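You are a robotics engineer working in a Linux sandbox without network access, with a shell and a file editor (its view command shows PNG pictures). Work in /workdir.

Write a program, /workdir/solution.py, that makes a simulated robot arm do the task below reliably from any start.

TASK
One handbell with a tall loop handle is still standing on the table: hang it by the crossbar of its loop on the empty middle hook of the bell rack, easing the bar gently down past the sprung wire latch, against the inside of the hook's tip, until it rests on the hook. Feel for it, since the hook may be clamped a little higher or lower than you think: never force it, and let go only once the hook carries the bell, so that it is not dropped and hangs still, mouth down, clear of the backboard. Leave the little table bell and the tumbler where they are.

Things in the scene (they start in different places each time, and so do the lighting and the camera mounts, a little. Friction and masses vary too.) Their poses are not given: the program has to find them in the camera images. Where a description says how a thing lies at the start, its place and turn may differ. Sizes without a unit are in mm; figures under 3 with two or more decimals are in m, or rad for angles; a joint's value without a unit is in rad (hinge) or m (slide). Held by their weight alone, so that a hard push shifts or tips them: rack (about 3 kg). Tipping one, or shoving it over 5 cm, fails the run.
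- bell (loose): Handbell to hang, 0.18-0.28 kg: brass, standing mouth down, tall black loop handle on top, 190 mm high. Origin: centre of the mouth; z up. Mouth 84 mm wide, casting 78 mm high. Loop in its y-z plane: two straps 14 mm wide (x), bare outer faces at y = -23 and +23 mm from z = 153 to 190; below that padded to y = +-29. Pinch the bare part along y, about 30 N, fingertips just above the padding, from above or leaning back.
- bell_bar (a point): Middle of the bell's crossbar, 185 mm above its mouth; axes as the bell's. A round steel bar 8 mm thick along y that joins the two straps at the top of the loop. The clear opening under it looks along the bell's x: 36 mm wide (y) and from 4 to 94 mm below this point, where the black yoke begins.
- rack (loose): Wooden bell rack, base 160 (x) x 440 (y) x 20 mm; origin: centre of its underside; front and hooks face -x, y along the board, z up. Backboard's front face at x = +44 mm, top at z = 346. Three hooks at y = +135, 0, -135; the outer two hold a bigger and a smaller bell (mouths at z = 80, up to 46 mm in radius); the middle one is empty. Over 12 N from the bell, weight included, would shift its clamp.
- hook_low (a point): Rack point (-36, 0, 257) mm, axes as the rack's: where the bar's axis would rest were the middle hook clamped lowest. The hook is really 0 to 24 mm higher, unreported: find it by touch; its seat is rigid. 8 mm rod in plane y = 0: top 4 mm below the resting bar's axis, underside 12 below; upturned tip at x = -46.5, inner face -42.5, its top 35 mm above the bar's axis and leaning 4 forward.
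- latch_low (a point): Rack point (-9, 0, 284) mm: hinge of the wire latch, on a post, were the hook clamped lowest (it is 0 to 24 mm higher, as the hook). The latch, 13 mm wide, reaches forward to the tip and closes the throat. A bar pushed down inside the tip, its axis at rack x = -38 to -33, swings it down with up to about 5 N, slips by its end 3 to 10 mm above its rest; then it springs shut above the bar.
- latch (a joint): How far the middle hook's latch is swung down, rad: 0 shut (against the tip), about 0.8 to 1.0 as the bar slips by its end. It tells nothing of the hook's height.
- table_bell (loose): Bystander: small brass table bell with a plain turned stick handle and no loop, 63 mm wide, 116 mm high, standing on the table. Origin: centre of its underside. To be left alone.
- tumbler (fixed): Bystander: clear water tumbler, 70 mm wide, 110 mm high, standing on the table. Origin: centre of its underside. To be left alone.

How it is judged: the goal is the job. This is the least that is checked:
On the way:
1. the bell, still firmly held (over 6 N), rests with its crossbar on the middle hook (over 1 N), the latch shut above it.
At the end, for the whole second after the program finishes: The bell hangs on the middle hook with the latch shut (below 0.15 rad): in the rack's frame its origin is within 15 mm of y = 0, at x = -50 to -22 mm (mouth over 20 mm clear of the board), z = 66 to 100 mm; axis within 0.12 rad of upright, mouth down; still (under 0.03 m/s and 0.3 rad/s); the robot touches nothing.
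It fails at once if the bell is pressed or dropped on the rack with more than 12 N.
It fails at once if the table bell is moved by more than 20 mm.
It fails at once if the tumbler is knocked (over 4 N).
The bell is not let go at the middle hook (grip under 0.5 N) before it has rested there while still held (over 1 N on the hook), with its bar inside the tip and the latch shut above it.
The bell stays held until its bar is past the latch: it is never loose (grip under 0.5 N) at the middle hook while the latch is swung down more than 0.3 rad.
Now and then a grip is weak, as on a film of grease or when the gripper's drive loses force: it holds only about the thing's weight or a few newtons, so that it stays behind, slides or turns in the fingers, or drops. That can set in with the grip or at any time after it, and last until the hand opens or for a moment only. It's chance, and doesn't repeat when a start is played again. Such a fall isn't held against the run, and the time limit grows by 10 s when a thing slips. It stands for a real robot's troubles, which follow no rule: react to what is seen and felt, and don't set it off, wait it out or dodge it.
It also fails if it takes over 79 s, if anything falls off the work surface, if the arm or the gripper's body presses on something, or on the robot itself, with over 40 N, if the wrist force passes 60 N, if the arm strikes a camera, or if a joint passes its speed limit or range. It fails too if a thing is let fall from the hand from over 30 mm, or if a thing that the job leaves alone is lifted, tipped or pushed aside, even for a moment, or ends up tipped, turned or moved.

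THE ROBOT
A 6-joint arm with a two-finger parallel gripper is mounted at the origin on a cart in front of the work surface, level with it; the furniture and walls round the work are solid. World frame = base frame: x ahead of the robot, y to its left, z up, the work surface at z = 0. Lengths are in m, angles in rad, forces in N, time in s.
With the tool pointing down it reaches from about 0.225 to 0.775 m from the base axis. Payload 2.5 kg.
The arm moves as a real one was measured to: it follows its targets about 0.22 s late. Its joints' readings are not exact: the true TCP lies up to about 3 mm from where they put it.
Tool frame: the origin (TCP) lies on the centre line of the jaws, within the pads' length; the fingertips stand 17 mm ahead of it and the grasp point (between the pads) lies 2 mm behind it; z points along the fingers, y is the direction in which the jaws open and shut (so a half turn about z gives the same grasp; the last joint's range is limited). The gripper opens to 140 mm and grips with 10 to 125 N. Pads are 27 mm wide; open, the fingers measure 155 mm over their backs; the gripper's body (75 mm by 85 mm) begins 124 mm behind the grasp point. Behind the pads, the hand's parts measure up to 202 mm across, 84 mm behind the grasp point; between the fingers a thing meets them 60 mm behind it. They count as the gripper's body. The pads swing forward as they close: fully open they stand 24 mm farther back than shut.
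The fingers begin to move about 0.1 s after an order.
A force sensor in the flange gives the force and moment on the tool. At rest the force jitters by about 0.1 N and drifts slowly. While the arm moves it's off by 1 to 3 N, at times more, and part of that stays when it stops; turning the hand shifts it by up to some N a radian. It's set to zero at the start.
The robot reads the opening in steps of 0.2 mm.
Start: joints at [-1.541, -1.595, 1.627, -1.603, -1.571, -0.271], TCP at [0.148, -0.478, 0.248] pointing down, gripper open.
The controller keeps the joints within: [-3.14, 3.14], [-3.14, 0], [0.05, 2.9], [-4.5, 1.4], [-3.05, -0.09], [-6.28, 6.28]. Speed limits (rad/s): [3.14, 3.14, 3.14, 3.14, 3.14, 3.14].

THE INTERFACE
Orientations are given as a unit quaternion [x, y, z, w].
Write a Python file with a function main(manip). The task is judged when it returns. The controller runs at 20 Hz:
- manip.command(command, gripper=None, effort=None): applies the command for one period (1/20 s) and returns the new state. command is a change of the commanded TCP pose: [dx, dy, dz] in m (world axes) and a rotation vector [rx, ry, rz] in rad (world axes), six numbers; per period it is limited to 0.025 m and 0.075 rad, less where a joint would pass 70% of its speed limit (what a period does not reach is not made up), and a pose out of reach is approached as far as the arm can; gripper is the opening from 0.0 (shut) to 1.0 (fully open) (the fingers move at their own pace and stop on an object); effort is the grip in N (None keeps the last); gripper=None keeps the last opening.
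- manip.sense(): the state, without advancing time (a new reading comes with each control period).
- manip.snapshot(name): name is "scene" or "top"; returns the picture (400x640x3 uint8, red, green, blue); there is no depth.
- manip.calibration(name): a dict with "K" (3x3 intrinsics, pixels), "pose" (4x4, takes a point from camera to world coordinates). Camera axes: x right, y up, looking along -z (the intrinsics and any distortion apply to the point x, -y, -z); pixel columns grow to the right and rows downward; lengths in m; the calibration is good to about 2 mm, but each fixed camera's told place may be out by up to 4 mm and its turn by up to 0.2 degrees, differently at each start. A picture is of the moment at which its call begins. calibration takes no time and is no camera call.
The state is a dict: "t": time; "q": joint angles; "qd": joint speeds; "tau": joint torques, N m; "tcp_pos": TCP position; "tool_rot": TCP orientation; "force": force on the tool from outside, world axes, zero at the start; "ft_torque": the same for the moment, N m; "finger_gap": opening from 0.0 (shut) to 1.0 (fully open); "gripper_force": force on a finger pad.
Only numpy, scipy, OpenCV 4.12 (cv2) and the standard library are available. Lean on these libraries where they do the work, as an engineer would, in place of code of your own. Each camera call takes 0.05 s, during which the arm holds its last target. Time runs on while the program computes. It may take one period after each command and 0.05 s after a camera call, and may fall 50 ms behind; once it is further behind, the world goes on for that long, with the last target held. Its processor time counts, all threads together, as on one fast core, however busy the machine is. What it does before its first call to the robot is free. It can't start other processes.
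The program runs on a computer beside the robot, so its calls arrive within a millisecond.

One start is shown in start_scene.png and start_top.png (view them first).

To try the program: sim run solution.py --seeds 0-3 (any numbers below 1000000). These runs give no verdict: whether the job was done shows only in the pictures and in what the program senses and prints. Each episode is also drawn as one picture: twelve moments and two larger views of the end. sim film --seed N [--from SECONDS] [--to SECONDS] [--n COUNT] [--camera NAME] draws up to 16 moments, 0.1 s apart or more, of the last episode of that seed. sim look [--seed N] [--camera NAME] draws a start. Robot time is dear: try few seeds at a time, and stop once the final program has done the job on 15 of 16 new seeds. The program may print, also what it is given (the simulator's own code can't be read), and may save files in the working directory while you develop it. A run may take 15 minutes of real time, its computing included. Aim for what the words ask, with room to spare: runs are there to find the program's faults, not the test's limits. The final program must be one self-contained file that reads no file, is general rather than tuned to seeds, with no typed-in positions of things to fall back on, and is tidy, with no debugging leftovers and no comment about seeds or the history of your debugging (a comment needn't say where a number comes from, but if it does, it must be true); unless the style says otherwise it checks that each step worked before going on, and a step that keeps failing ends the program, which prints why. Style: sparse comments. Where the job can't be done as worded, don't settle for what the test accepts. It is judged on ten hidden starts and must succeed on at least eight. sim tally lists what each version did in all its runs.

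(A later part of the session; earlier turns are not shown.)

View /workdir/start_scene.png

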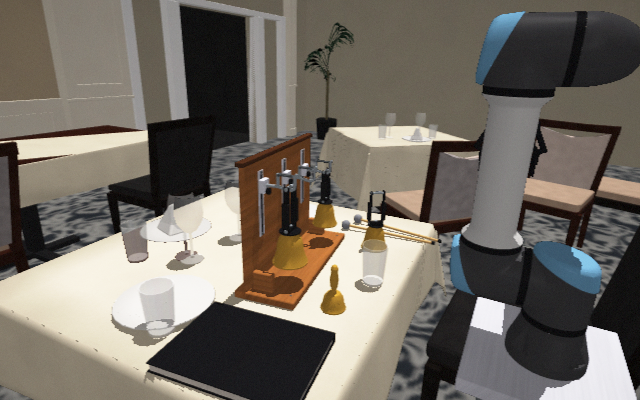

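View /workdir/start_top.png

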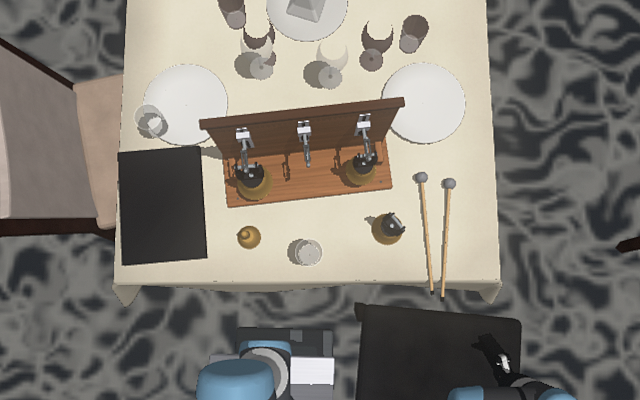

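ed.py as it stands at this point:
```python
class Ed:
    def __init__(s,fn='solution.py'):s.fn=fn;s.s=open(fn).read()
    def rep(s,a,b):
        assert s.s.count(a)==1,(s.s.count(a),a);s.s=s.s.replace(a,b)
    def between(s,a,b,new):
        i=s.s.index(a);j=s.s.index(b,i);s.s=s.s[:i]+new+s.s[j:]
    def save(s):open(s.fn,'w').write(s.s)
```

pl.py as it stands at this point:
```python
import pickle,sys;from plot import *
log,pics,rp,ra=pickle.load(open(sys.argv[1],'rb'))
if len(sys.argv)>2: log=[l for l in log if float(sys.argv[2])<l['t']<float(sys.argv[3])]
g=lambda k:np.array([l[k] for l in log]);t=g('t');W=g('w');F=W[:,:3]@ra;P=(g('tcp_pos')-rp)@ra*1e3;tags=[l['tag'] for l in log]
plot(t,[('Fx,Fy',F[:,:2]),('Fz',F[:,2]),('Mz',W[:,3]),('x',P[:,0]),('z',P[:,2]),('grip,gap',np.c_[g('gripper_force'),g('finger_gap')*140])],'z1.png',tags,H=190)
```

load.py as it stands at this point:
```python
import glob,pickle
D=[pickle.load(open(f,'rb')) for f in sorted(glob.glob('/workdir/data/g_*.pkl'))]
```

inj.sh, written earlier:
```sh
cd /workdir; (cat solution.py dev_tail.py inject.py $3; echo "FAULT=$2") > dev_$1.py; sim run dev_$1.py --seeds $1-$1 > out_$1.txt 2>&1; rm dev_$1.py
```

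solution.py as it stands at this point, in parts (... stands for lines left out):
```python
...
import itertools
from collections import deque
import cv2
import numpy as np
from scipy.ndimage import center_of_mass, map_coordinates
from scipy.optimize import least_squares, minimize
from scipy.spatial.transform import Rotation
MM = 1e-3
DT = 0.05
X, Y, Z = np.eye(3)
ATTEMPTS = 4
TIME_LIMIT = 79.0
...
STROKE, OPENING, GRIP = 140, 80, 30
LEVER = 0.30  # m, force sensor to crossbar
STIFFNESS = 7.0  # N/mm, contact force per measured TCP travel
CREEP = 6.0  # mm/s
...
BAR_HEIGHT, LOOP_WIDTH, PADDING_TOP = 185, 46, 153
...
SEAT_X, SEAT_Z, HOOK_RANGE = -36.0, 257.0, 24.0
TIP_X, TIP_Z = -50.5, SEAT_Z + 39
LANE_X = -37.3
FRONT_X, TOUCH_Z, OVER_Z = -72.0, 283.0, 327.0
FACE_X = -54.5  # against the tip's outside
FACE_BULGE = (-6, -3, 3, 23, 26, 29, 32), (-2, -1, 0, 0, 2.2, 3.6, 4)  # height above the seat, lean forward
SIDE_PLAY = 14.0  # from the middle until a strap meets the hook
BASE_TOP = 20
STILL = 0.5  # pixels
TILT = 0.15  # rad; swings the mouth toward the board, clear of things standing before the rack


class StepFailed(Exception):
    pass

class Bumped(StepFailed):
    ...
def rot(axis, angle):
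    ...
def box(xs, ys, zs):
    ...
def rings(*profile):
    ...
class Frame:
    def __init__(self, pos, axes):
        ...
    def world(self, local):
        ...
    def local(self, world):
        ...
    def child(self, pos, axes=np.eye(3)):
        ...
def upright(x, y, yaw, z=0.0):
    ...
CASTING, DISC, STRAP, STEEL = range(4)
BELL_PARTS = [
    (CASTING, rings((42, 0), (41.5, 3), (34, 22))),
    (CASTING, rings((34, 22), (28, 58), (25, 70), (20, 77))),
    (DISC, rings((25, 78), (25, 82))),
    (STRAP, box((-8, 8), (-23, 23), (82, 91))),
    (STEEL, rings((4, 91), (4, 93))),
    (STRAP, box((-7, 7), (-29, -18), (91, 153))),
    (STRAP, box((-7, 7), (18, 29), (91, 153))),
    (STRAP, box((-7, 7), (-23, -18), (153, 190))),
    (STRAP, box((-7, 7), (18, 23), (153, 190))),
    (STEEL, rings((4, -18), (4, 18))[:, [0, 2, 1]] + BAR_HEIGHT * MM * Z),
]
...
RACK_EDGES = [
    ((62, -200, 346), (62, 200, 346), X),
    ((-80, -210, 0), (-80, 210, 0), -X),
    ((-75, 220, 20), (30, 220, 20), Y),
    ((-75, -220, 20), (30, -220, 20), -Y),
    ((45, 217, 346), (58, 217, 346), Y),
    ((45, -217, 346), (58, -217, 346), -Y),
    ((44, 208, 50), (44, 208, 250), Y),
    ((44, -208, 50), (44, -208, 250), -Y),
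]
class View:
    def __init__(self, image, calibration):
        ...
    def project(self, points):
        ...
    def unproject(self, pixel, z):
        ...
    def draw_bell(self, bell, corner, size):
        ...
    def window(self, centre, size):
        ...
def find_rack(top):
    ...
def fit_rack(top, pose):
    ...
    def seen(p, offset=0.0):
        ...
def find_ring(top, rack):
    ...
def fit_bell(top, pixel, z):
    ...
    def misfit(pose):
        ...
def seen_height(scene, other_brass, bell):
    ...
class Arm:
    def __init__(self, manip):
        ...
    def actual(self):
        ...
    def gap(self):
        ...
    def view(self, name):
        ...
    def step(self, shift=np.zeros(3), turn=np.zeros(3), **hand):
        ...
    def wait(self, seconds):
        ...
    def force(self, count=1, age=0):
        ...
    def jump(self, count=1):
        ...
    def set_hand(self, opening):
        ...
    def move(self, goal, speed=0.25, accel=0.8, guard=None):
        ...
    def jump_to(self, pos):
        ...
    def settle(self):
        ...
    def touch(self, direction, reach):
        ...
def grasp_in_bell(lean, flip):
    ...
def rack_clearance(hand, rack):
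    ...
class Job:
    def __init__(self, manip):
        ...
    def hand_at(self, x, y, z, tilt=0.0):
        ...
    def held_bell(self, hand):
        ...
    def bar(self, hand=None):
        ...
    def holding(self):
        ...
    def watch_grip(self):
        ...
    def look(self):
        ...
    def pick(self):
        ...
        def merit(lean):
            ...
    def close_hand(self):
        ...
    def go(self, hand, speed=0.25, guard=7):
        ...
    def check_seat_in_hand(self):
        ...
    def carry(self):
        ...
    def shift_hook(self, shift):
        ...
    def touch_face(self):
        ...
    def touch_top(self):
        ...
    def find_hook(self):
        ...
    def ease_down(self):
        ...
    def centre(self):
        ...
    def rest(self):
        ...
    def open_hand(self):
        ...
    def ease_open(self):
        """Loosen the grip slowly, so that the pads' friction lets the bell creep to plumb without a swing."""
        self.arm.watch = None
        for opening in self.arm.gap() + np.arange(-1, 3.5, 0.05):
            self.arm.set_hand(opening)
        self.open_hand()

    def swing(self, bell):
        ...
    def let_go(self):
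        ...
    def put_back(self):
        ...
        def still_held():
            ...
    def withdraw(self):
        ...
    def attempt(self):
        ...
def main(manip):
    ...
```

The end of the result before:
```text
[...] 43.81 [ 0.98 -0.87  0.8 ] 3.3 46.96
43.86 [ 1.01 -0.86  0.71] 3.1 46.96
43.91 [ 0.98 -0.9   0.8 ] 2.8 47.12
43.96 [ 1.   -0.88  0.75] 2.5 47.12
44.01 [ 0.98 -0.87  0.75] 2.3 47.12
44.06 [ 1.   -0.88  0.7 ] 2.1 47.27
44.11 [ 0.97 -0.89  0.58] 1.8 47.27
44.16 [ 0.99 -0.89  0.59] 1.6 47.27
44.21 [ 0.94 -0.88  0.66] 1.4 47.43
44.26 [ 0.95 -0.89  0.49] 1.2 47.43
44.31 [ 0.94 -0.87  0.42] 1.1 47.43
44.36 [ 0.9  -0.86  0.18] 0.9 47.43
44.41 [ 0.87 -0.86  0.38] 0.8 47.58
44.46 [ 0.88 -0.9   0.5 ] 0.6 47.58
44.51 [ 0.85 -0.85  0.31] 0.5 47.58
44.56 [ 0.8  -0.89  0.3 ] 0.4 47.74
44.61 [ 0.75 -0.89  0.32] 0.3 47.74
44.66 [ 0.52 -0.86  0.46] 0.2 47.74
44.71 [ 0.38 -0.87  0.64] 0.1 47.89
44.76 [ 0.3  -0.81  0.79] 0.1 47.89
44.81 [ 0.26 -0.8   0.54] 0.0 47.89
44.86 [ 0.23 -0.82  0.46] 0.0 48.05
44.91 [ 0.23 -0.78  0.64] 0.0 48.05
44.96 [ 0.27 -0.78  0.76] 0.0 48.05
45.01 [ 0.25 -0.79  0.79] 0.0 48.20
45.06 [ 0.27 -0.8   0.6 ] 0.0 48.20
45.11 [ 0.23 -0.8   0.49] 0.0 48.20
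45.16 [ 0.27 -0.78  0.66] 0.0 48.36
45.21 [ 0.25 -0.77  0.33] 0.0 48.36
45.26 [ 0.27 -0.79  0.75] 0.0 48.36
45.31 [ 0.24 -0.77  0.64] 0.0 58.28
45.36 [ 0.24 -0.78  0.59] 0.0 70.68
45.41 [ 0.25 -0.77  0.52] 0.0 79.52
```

```bash
cd /workdir; python3 - <<'E'
from ed import *
e=Ed()
e.rep('''        for opening in self.arm.gap() + np.arange(-1, 3.5, 0.05):
            self.arm.set_hand(opening)
''','''        loose = 0
        for opening in self.arm.gap() + np.arange(0.8, 4, 0.05):
            self.arm.set_hand(opening)
            loose += self.arm.state["gripper_force"] < 0.1
            if loose > 4:
                break
''')
e.rep("STILL = 0.5","STILL = 0.7")
e.save()
e=Ed('inject.py');e.rep("46.3/140","(49 if s.kind=='drop' else 46.3)/140");e.save()
E
bash inj.sh 8 "('carry',2.2,'drop',8)" & bash inj.sh 9 "('touch_face',1.5,'drop',8)" & bash inj.sh 10 "('touch_top',3.3,'drop',8)" & bash inj.sh 11 "('ease_down',0.,'drop',8)" & wait; cat out_{8,9,10,11}.txt
```

```text
seed 8: ran (15.05 s, 0.1 s of it while the program computed)
  peaks (forces smoothed over 0.04 s; joint_speed as a share of its limit): {'wrist_N': 2.88, 'joint_speed': 0.6}
  printed:
     bell [-195.4  157.7    0. ] yaw 1.07 rack [637.6 -57.3   0. ] False
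     4.9 lean 0.00 gap 45.3
      seen carry 2.5
     INJECT drop 7.2 [-141.1   77.3  326.8]
    Attempt 1 failed at 7.8 s: the bell slipped out of the fingers.
    Attempt 2 failed at 12.7 s: no upright bell is to be seen.
    Attempt 3 failed at 13.2 s: no upright bell is to be seen.
    Attempt 4 failed at 13.7 s: no upright bell is to be seen.
    Giving up: the bell is not hung.
    data/r_23839988.pkl
seed 8 drawn, picture: /workdir/pics/film_32_8.png
1 run
seed 9: ran (57.88 s, 0.23 s of it while the program computed)
  peaks (forces smoothed over 0.04 s; joint_speed as a share of its limit): {'wrist_N': 5.83, 'joint_speed': 0.39}
  printed:
     bell [-217.3  184.4    0. ] yaw -0.10 rack [ 653.9 -115.3    0. ] False
     4.8 lean 0.00 gap 45.1
      seen carry -2.5
      seen carry -3.1
     INJECT drop 10.3 [-65.6   0.  282.8]
    Attempt 1 failed at 10.9 s: the bell slipped out of the fingers.
      seen look -78.5
     bell [-34.   -4.8  20. ] yaw 0.16 rack [ 653.9 -115.2    0. ] False
     20.5 lean 0.80 gap 45.1
      seen carry -3.1
     28.0 touch_face 282.6 hook [ 0.7 -0.   0. ] bar [-55.9  -0.  282.6]
     33.9 touch_top 316.6 hook [ 0.7 -0.   0. ] bar [-50.1   0.  318.2]
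     35.2 find_hook None hook [ 0.7 -0.  20.6] bar [-37.4   0.  298.6]
     44.0 ease_down None hook [ 0.7 -0.  20.6] bar [-37.4   0.  259.2]
     48.6 centre None hook [ 0.7 -1.1 20.6] bar [-36.1   0.1 259.2]
     50.8 rest None hook [ 0.7 -1.1 20.6] bar [-36.   -0.  256.7]
      swing [ 6. 26.] 627
      seen swing -3.2
      swing [ 7. 10.] 628
    The bell hangs on the middle hook (56.6 s).
    data/r_23887242.pkl
seed 9 drawn, picture: /workdir/pics/film_30_9.png
1 run
seed 10: ran (45.79 s, 0.49 s of it while the program computed)
  peaks (forces smoothed over 0.04 s; joint_speed as a share of its limit): {'wrist_N': 11.84, 'joint_speed': 0.37}
  printed:
     bell [-162.3  140.3    0. ] yaw -0.47 rack [656.7 -63.3   0. ] False
     4.7 lean 0.00 gap 45.1
      seen carry 2.6
      seen carry -0.0
     12.7 touch_face 282.5 hook [ 0.2 -0.   0. ] bar [-56.1   0.1 282.7]
     INJECT drop 16.0 [-50.1   0.  326.1]
    Attempt 1 failed at 16.6 s: the bell slipped out of the fingers.
    Attempt 2 failed at 20.9 s: no upright bell is to be seen.
      seen look -3.1
     bell [-27.4  -0.   96.9] yaw 0.03 rack [656.6 -63.1   0. ] True
     26.8 lean 0.00 gap 45.3
    Attempt 3 failed at 30.3 s: the bar does not pass the latch.
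      seen look -3.1
     bell [-34.7  -0.4  96.9] yaw -0.03 rack [656.6 -63.1   0. ] True
     40.0 lean 0.00 gap 44.9
    Attempt 4 failed at 44.5 s: the bar does not pass the latch.
    Giving up: the bell is not hung.
    data/r_23874649.pkl
seed 10 drawn, picture: /workdir/pics/film_31_10.png
1 run
seed 11: ran (68.11 s, 0.66 s of it while the program computed)
  peaks (forces smoothed over 0.04 s; joint_speed as a share of its limit): {'wrist_N': 9.86, 'joint_speed': 0.43}
  printed:
     bell [-172.4   88.9    0. ] yaw -0.36 rack [631.3 -61.8   0. ] False
     4.8 lean 0.00 gap 45.4
      seen carry 2.7
      seen carry 3.0
     12.9 touch_face 282.4 hook [ 1.7 -0.   0. ] bar [-56.1   0.  282.7]
     21.7 touch_top 299.0 hook [ 1.7 -0.   0. ] bar [-50.1   0.  300.6]
     23.0 find_hook None hook [ 1.7 -0.   3. ] bar [-37.4   0.  298.7]
     INJECT drop 23.0 [-37.4   0.  298.7]
    Attempt 1 failed at 23.6 s: the bell slipped out of the fingers.
      seen look -24.5
     bell [-31.1  -1.5  75.5] yaw -0.02 rack [630.9 -64.1   0. ] True
     33.3 lean 1.00 gap 44.9
    Attempt 2 failed at 38.1 s: the bar does not pass the latch.
      seen look -24.5
     bell [-34.   -1.4  75.5] yaw -0.03 rack [630.9 -64.1   0. ] True
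     47.7 lean 0.80 gap 44.9
    Attempt 3 failed at 52.5 s: the bar does not pass the latch.
      seen look -24.5
     bell [-34.6  -2.3  75.5] yaw -0.03 rack [630.9 -64.1   0. ] True
     62.0 lean 0.80 gap 44.9
    Attempt 4 failed at 66.8 s: the bar does not pass the latch.
    Giving up: the bell is not hung.
    data/r_23899428.pkl
seed 11 drawn, picture: /workdir/pics/film_29_11.png
1 run
```

View /workdir/pics/film_32_8.png

View /workdir/pics/film_30_9.png

```bash
cd /workdir; python3 pl.py data/r_23899428.pkl 22 40; cp z1.png z3.png; python3 pl.py data/r_23874649.pkl 15 45; cat > looks.py <<'E'
import pickle,sys,numpy as np,cv2
T=[]
for fn in sys.argv[1:]:
    log,pics,rp,ra=pickle.load(open('data/r_%s.pkl'%fn,'rb'));P=[p for p in pics if p[1]=='look'][2:6]
    P+=P[:4-len(P)]
    T.append(np.hstack([cv2.resize(p[3][(np.s_[90:270,200:380] if p[2]=='top' else np.s_[130:310,220:400])][:,:,::-1],None,fx=2.6,fy=2.6,interpolation=2) for p in P]))
cv2.imwrite('z2.png',np.vstack(T))
E
python3 looks.py 23839988 23874649 23899428
```

View /workdir/z2.png

View /workdir/z1.png

View /workdir/z3.png

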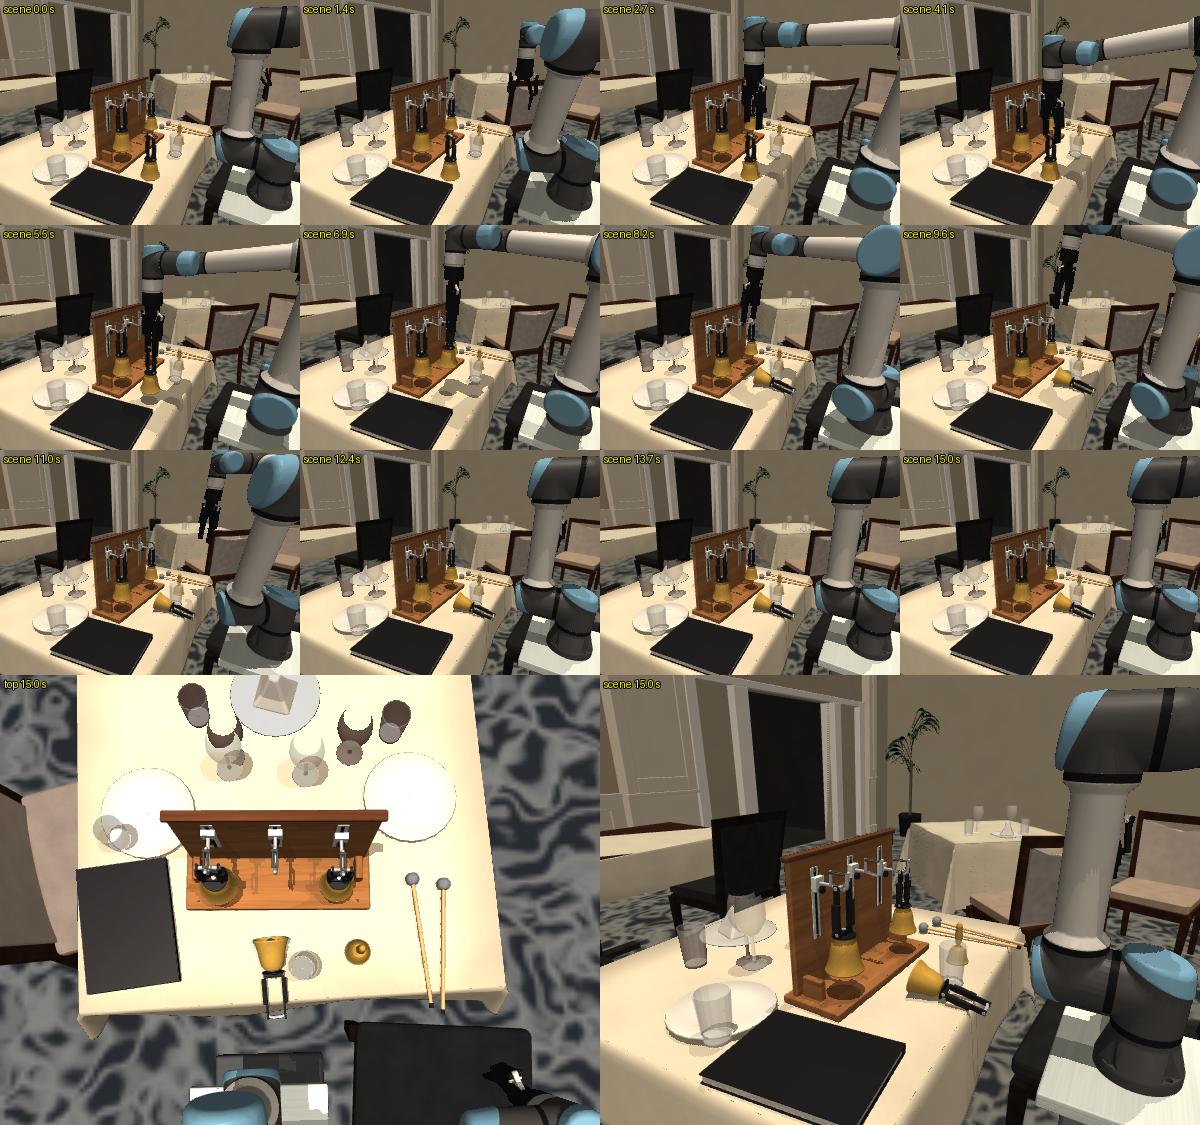

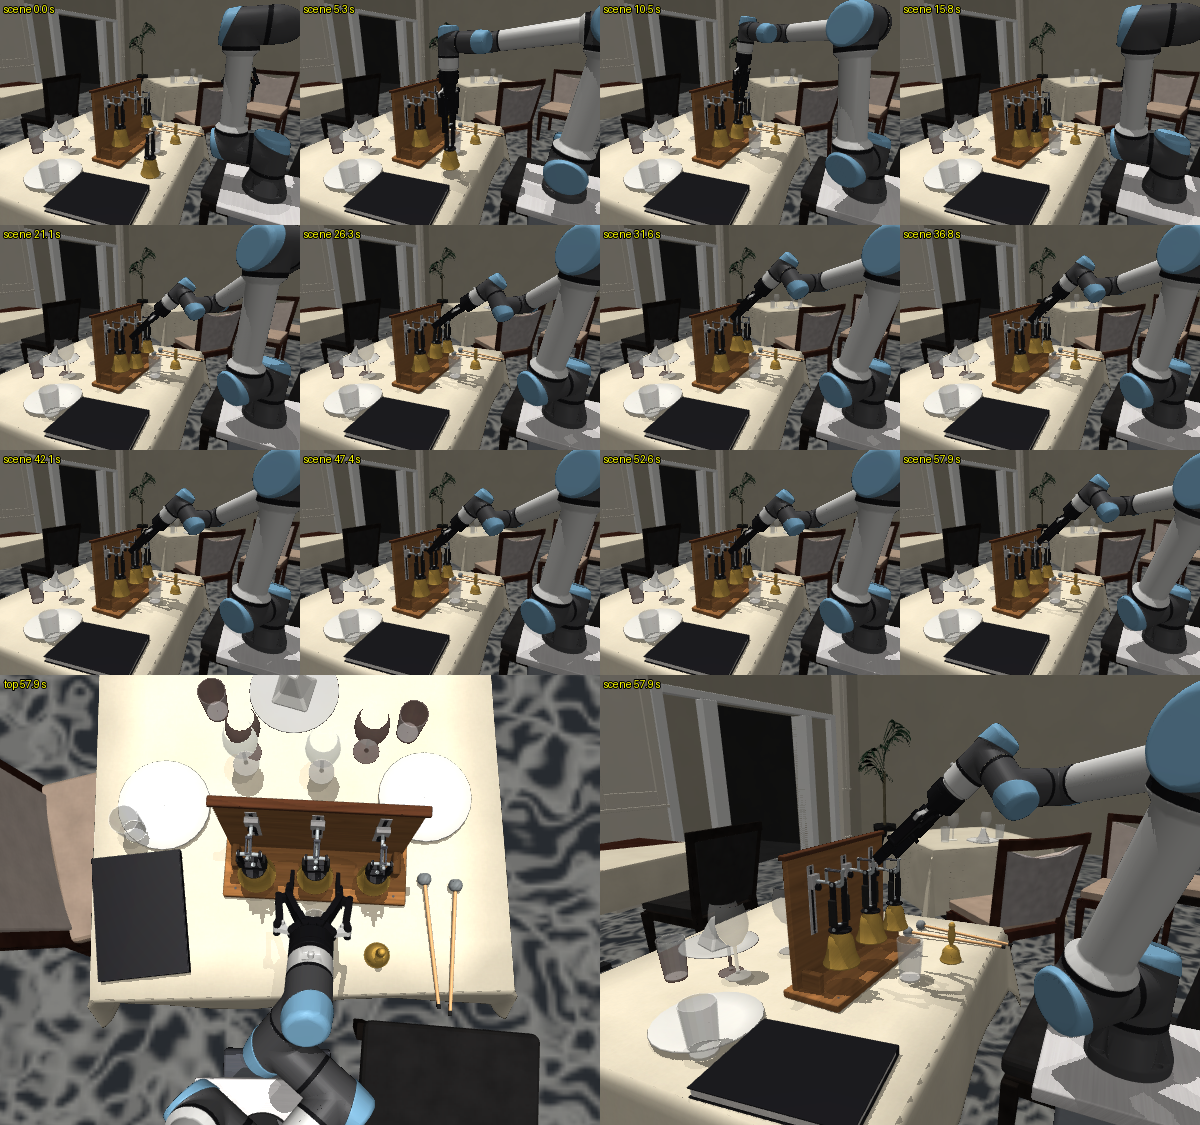

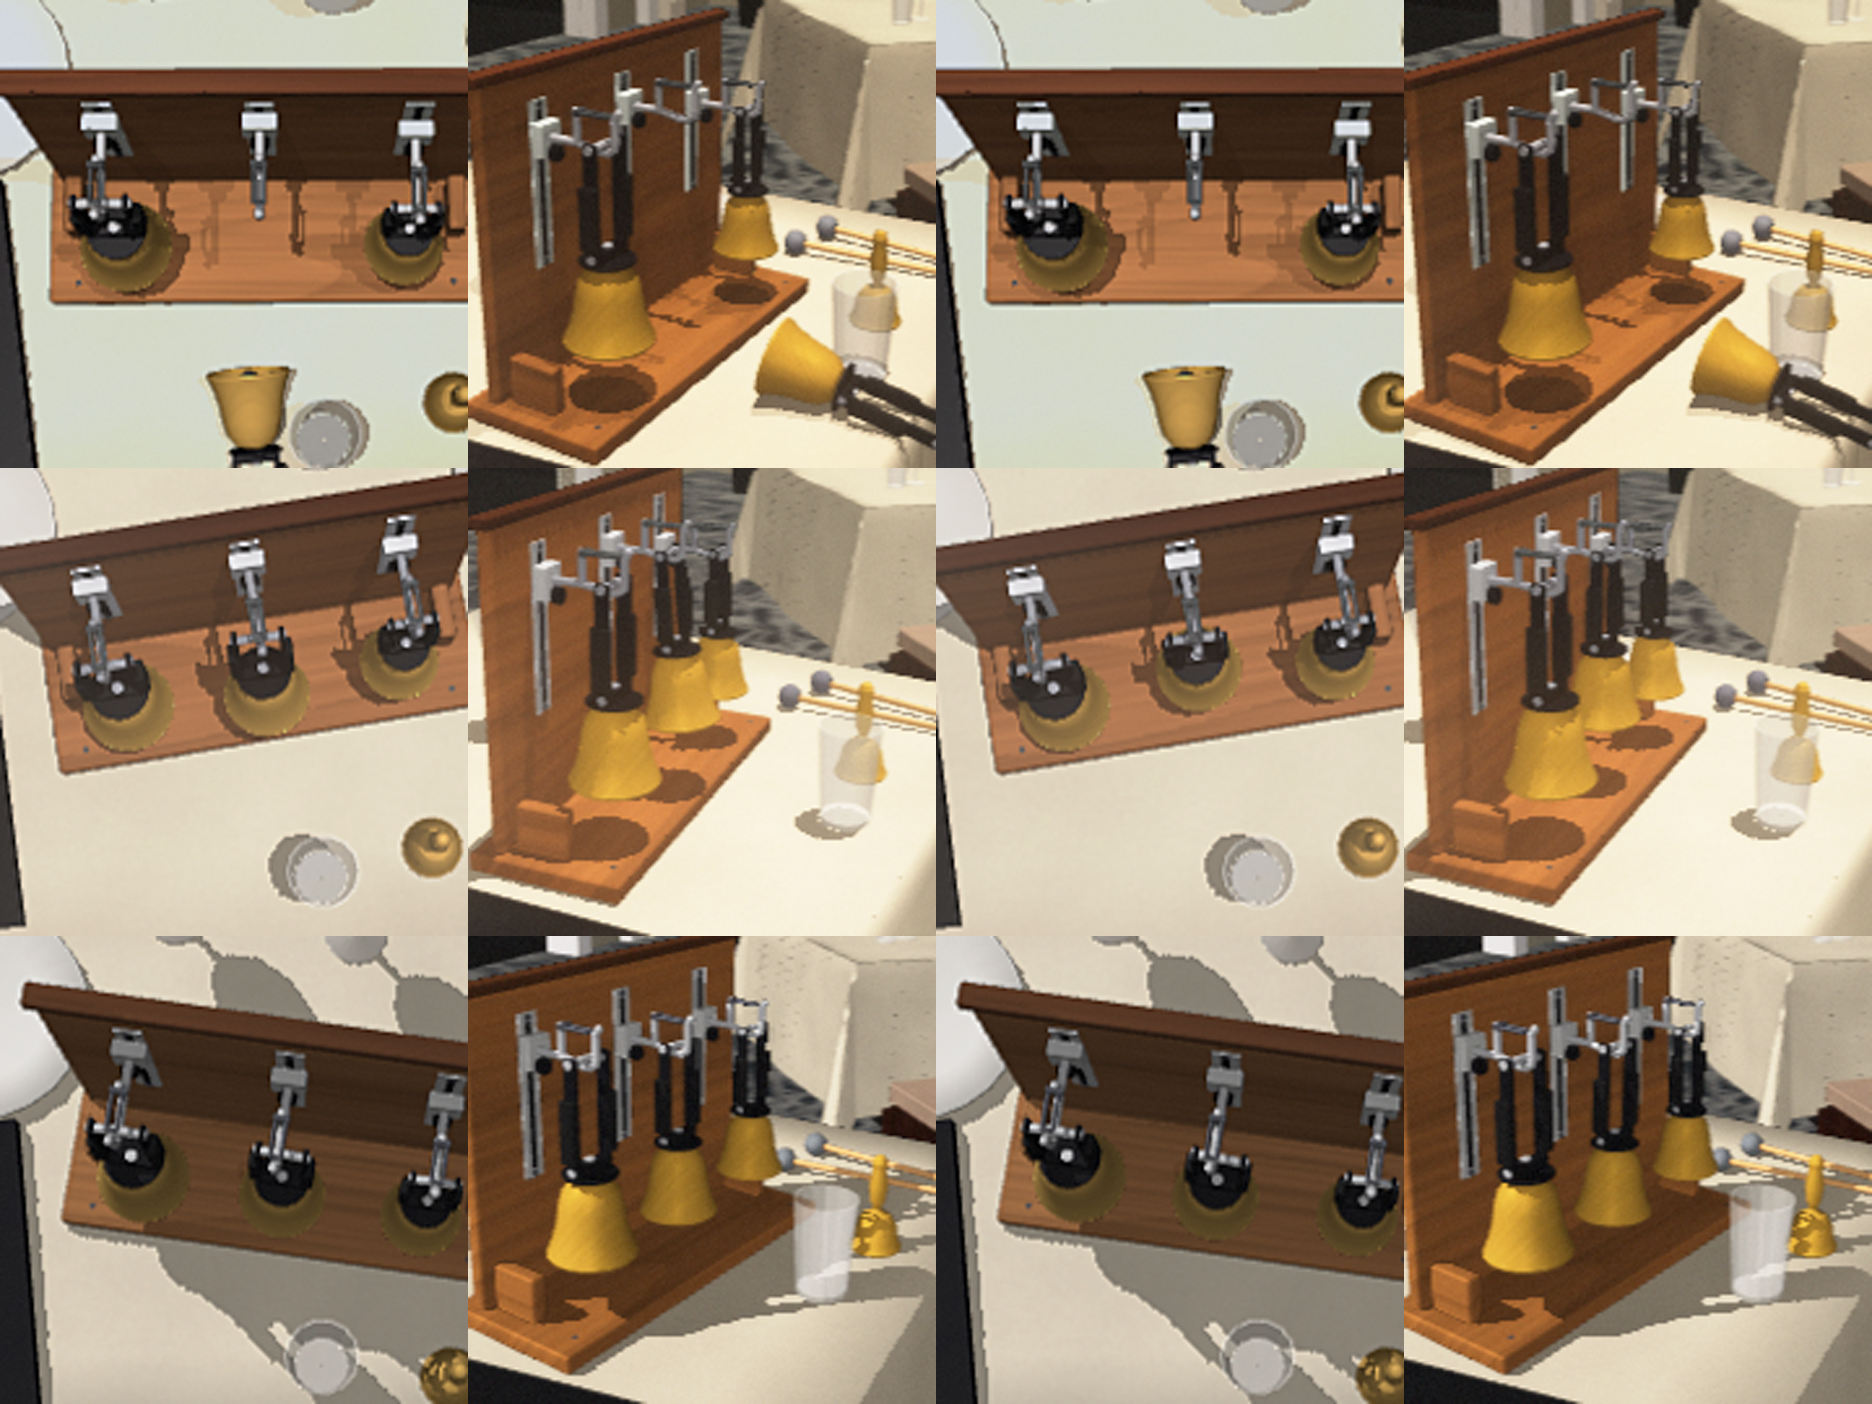

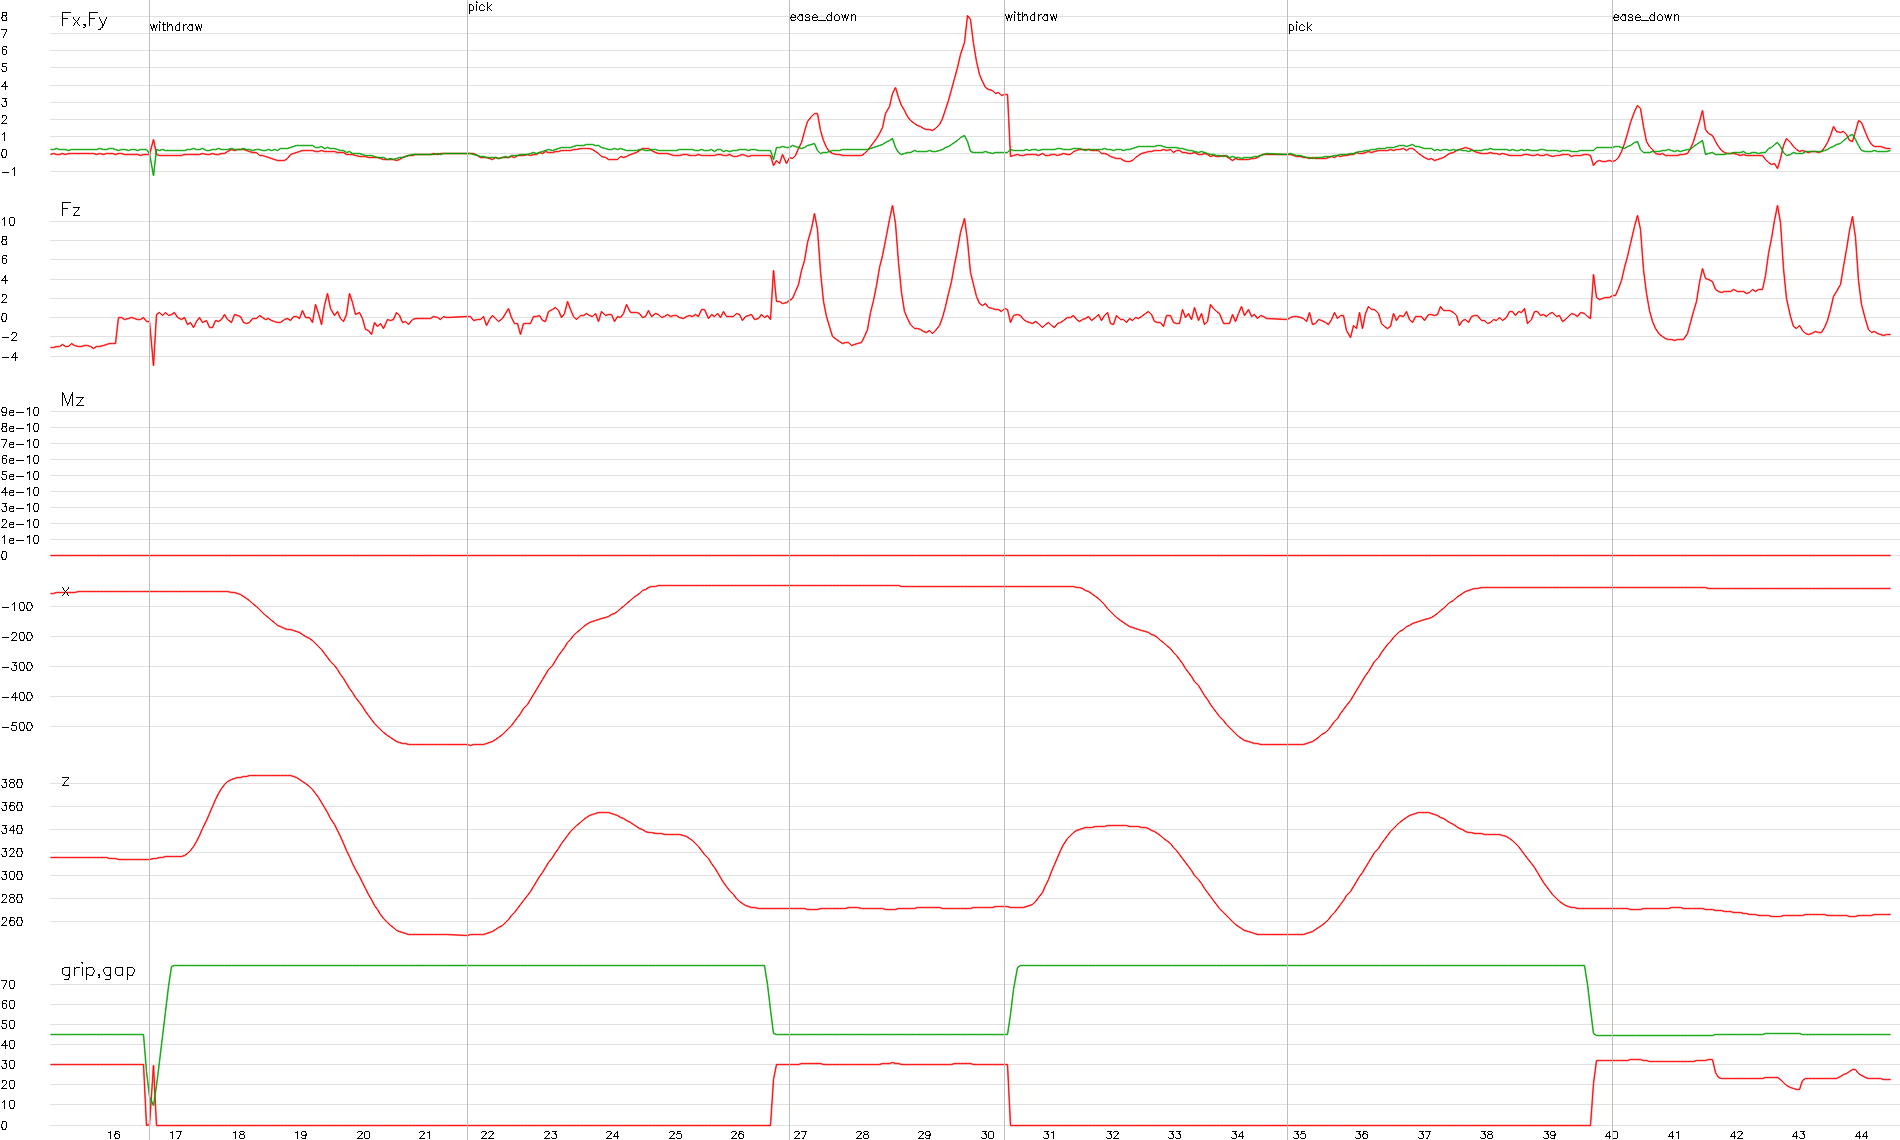

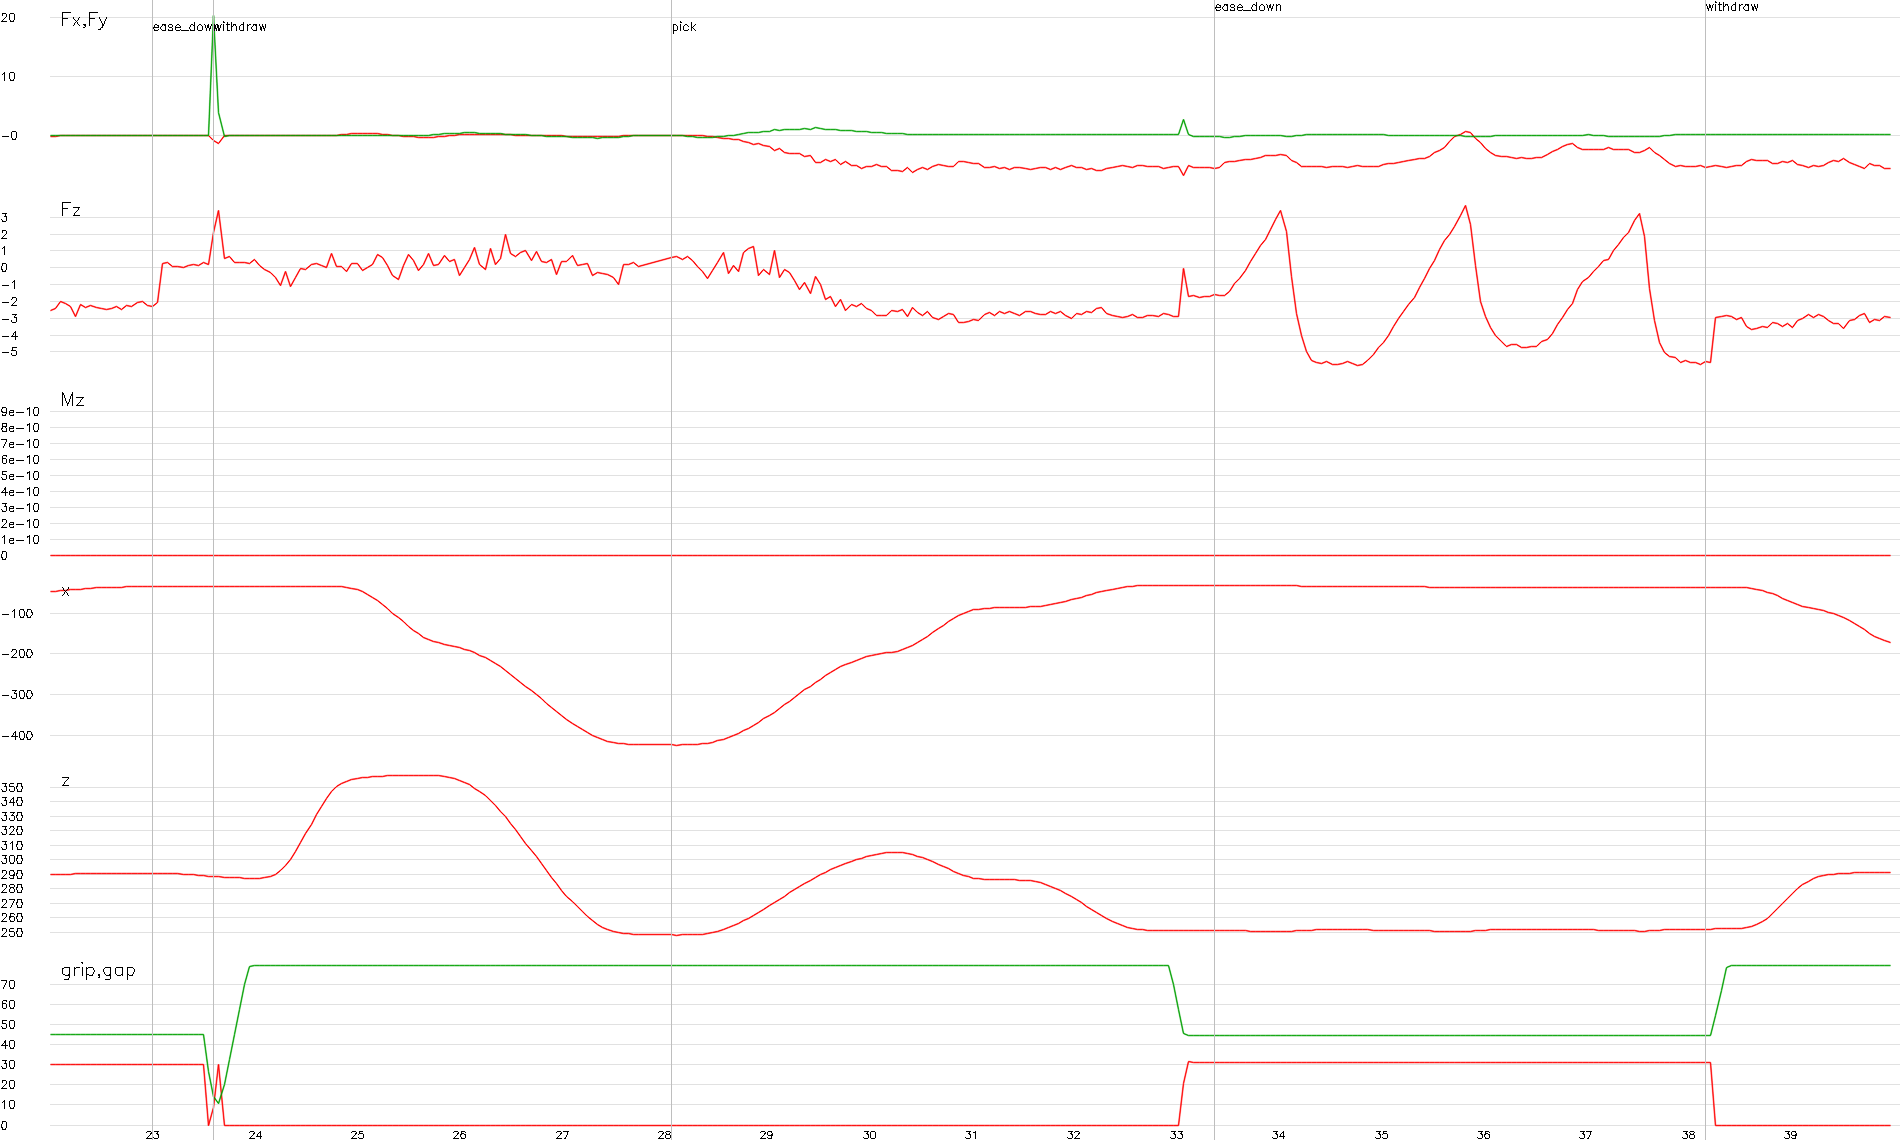

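```bash
cd /workdir; cat > t7.py <<'E'
from load import *
from solution import *
np.set_printoptions(precision=2,suppress=True,linewidth=170)
out=[]
for d in D:
    top=View(d['top'],d['top_c']);rack=find_rack(top)
    scale = top.K[0, 0] / np.linalg.norm(rack.pos - top.eye)
    radius = np.hypot(*np.mgrid[-21:22, -21:22]) / scale / MM
    def K(*zs):
        k=np.zeros(radius.shape,np.float32)
        for lo,hi,sg in zs: z=(radius>=lo)&(radius<hi);k[z]=sg/z.sum()
        return k
    hue,sat,val=cv2.split(cv2.cvtColor(cv2.GaussianBlur(top.rgb,(0,0),.6),cv2.COLOR_RGB2HSV))
    dark=((val<85)&(sat<.33)).astype(np.float32)
    a=cv2.filter2D(top.brass.astype(np.float32),-1,K((27,41,1),(0,17,-1),(45,52,-1)))
    b=np.sqrt(np.maximum(cv2.filter2D(top.brass.astype(np.float32),-1,K((27,43,1),(0,15,-1))),0)*np.maximum(cv2.filter2D(dark,-1,K((0,25,1),(34,50,-1))),0))
    row=[]
    for s in (a,b):
        r=[]
        for y in (-.135,.135):
            u,v=top.project(rack.world([-.036,y,.11])).astype(int);r.append(s[v-8:v+8,u-8:u+8].max());cv2.circle(s,(int(u),int(v)),19,0,-1)
        _,m,_,p=cv2.minMaxLoc(s);cv2.circle(s,p,19,0,-1);row+= r+[m,s.max()]
    print(np.array(row))
E
python3 t7.py
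```

```text
[0.54 0.2  0.78 0.13 0.61 0.7  0.73 0.07]
[0.52 0.22 0.85 0.17 0.63 0.7  0.77 0.24]
[0.59 0.29 0.75 0.17 0.61 0.66 0.71 0.23]
[0.58 0.25 0.79 0.12 0.65 0.69 0.77 0.08]
[0.55 0.22 0.8  0.13 0.62 0.67 0.74 0.15]
[0.56 0.24 0.77 0.17 0.61 0.67 0.73 0.19]
[0.57 0.26 0.68 0.13 0.64 0.66 0.7  0.1 ]
[0.51 0.14 0.76 0.12 0.65 0.67 0.72 0.09]
[0.55 0.24 0.65 0.14 0.61 0.66 0.66 0.16]
[0.53 0.25 0.8  0.13 0.56 0.56 0.74 0.06]
[0.57 0.19 0.81 0.11 0.58 0.66 0.73 0.09]
[0.53 0.19 0.77 0.13 0.61 0.65 0.71 0.18]
[0.57 0.21 0.78 0.13 0.63 0.67 0.71 0.08]
[0.46 0.18 0.76 0.14 0.63 0.66 0.72 0.15]
[0.55 0.19 0.76 0.17 0.61 0.65 0.72 0.19]
[0.57 0.27 0.75 0.13 0.62 0.66 0.72 0.19]
```

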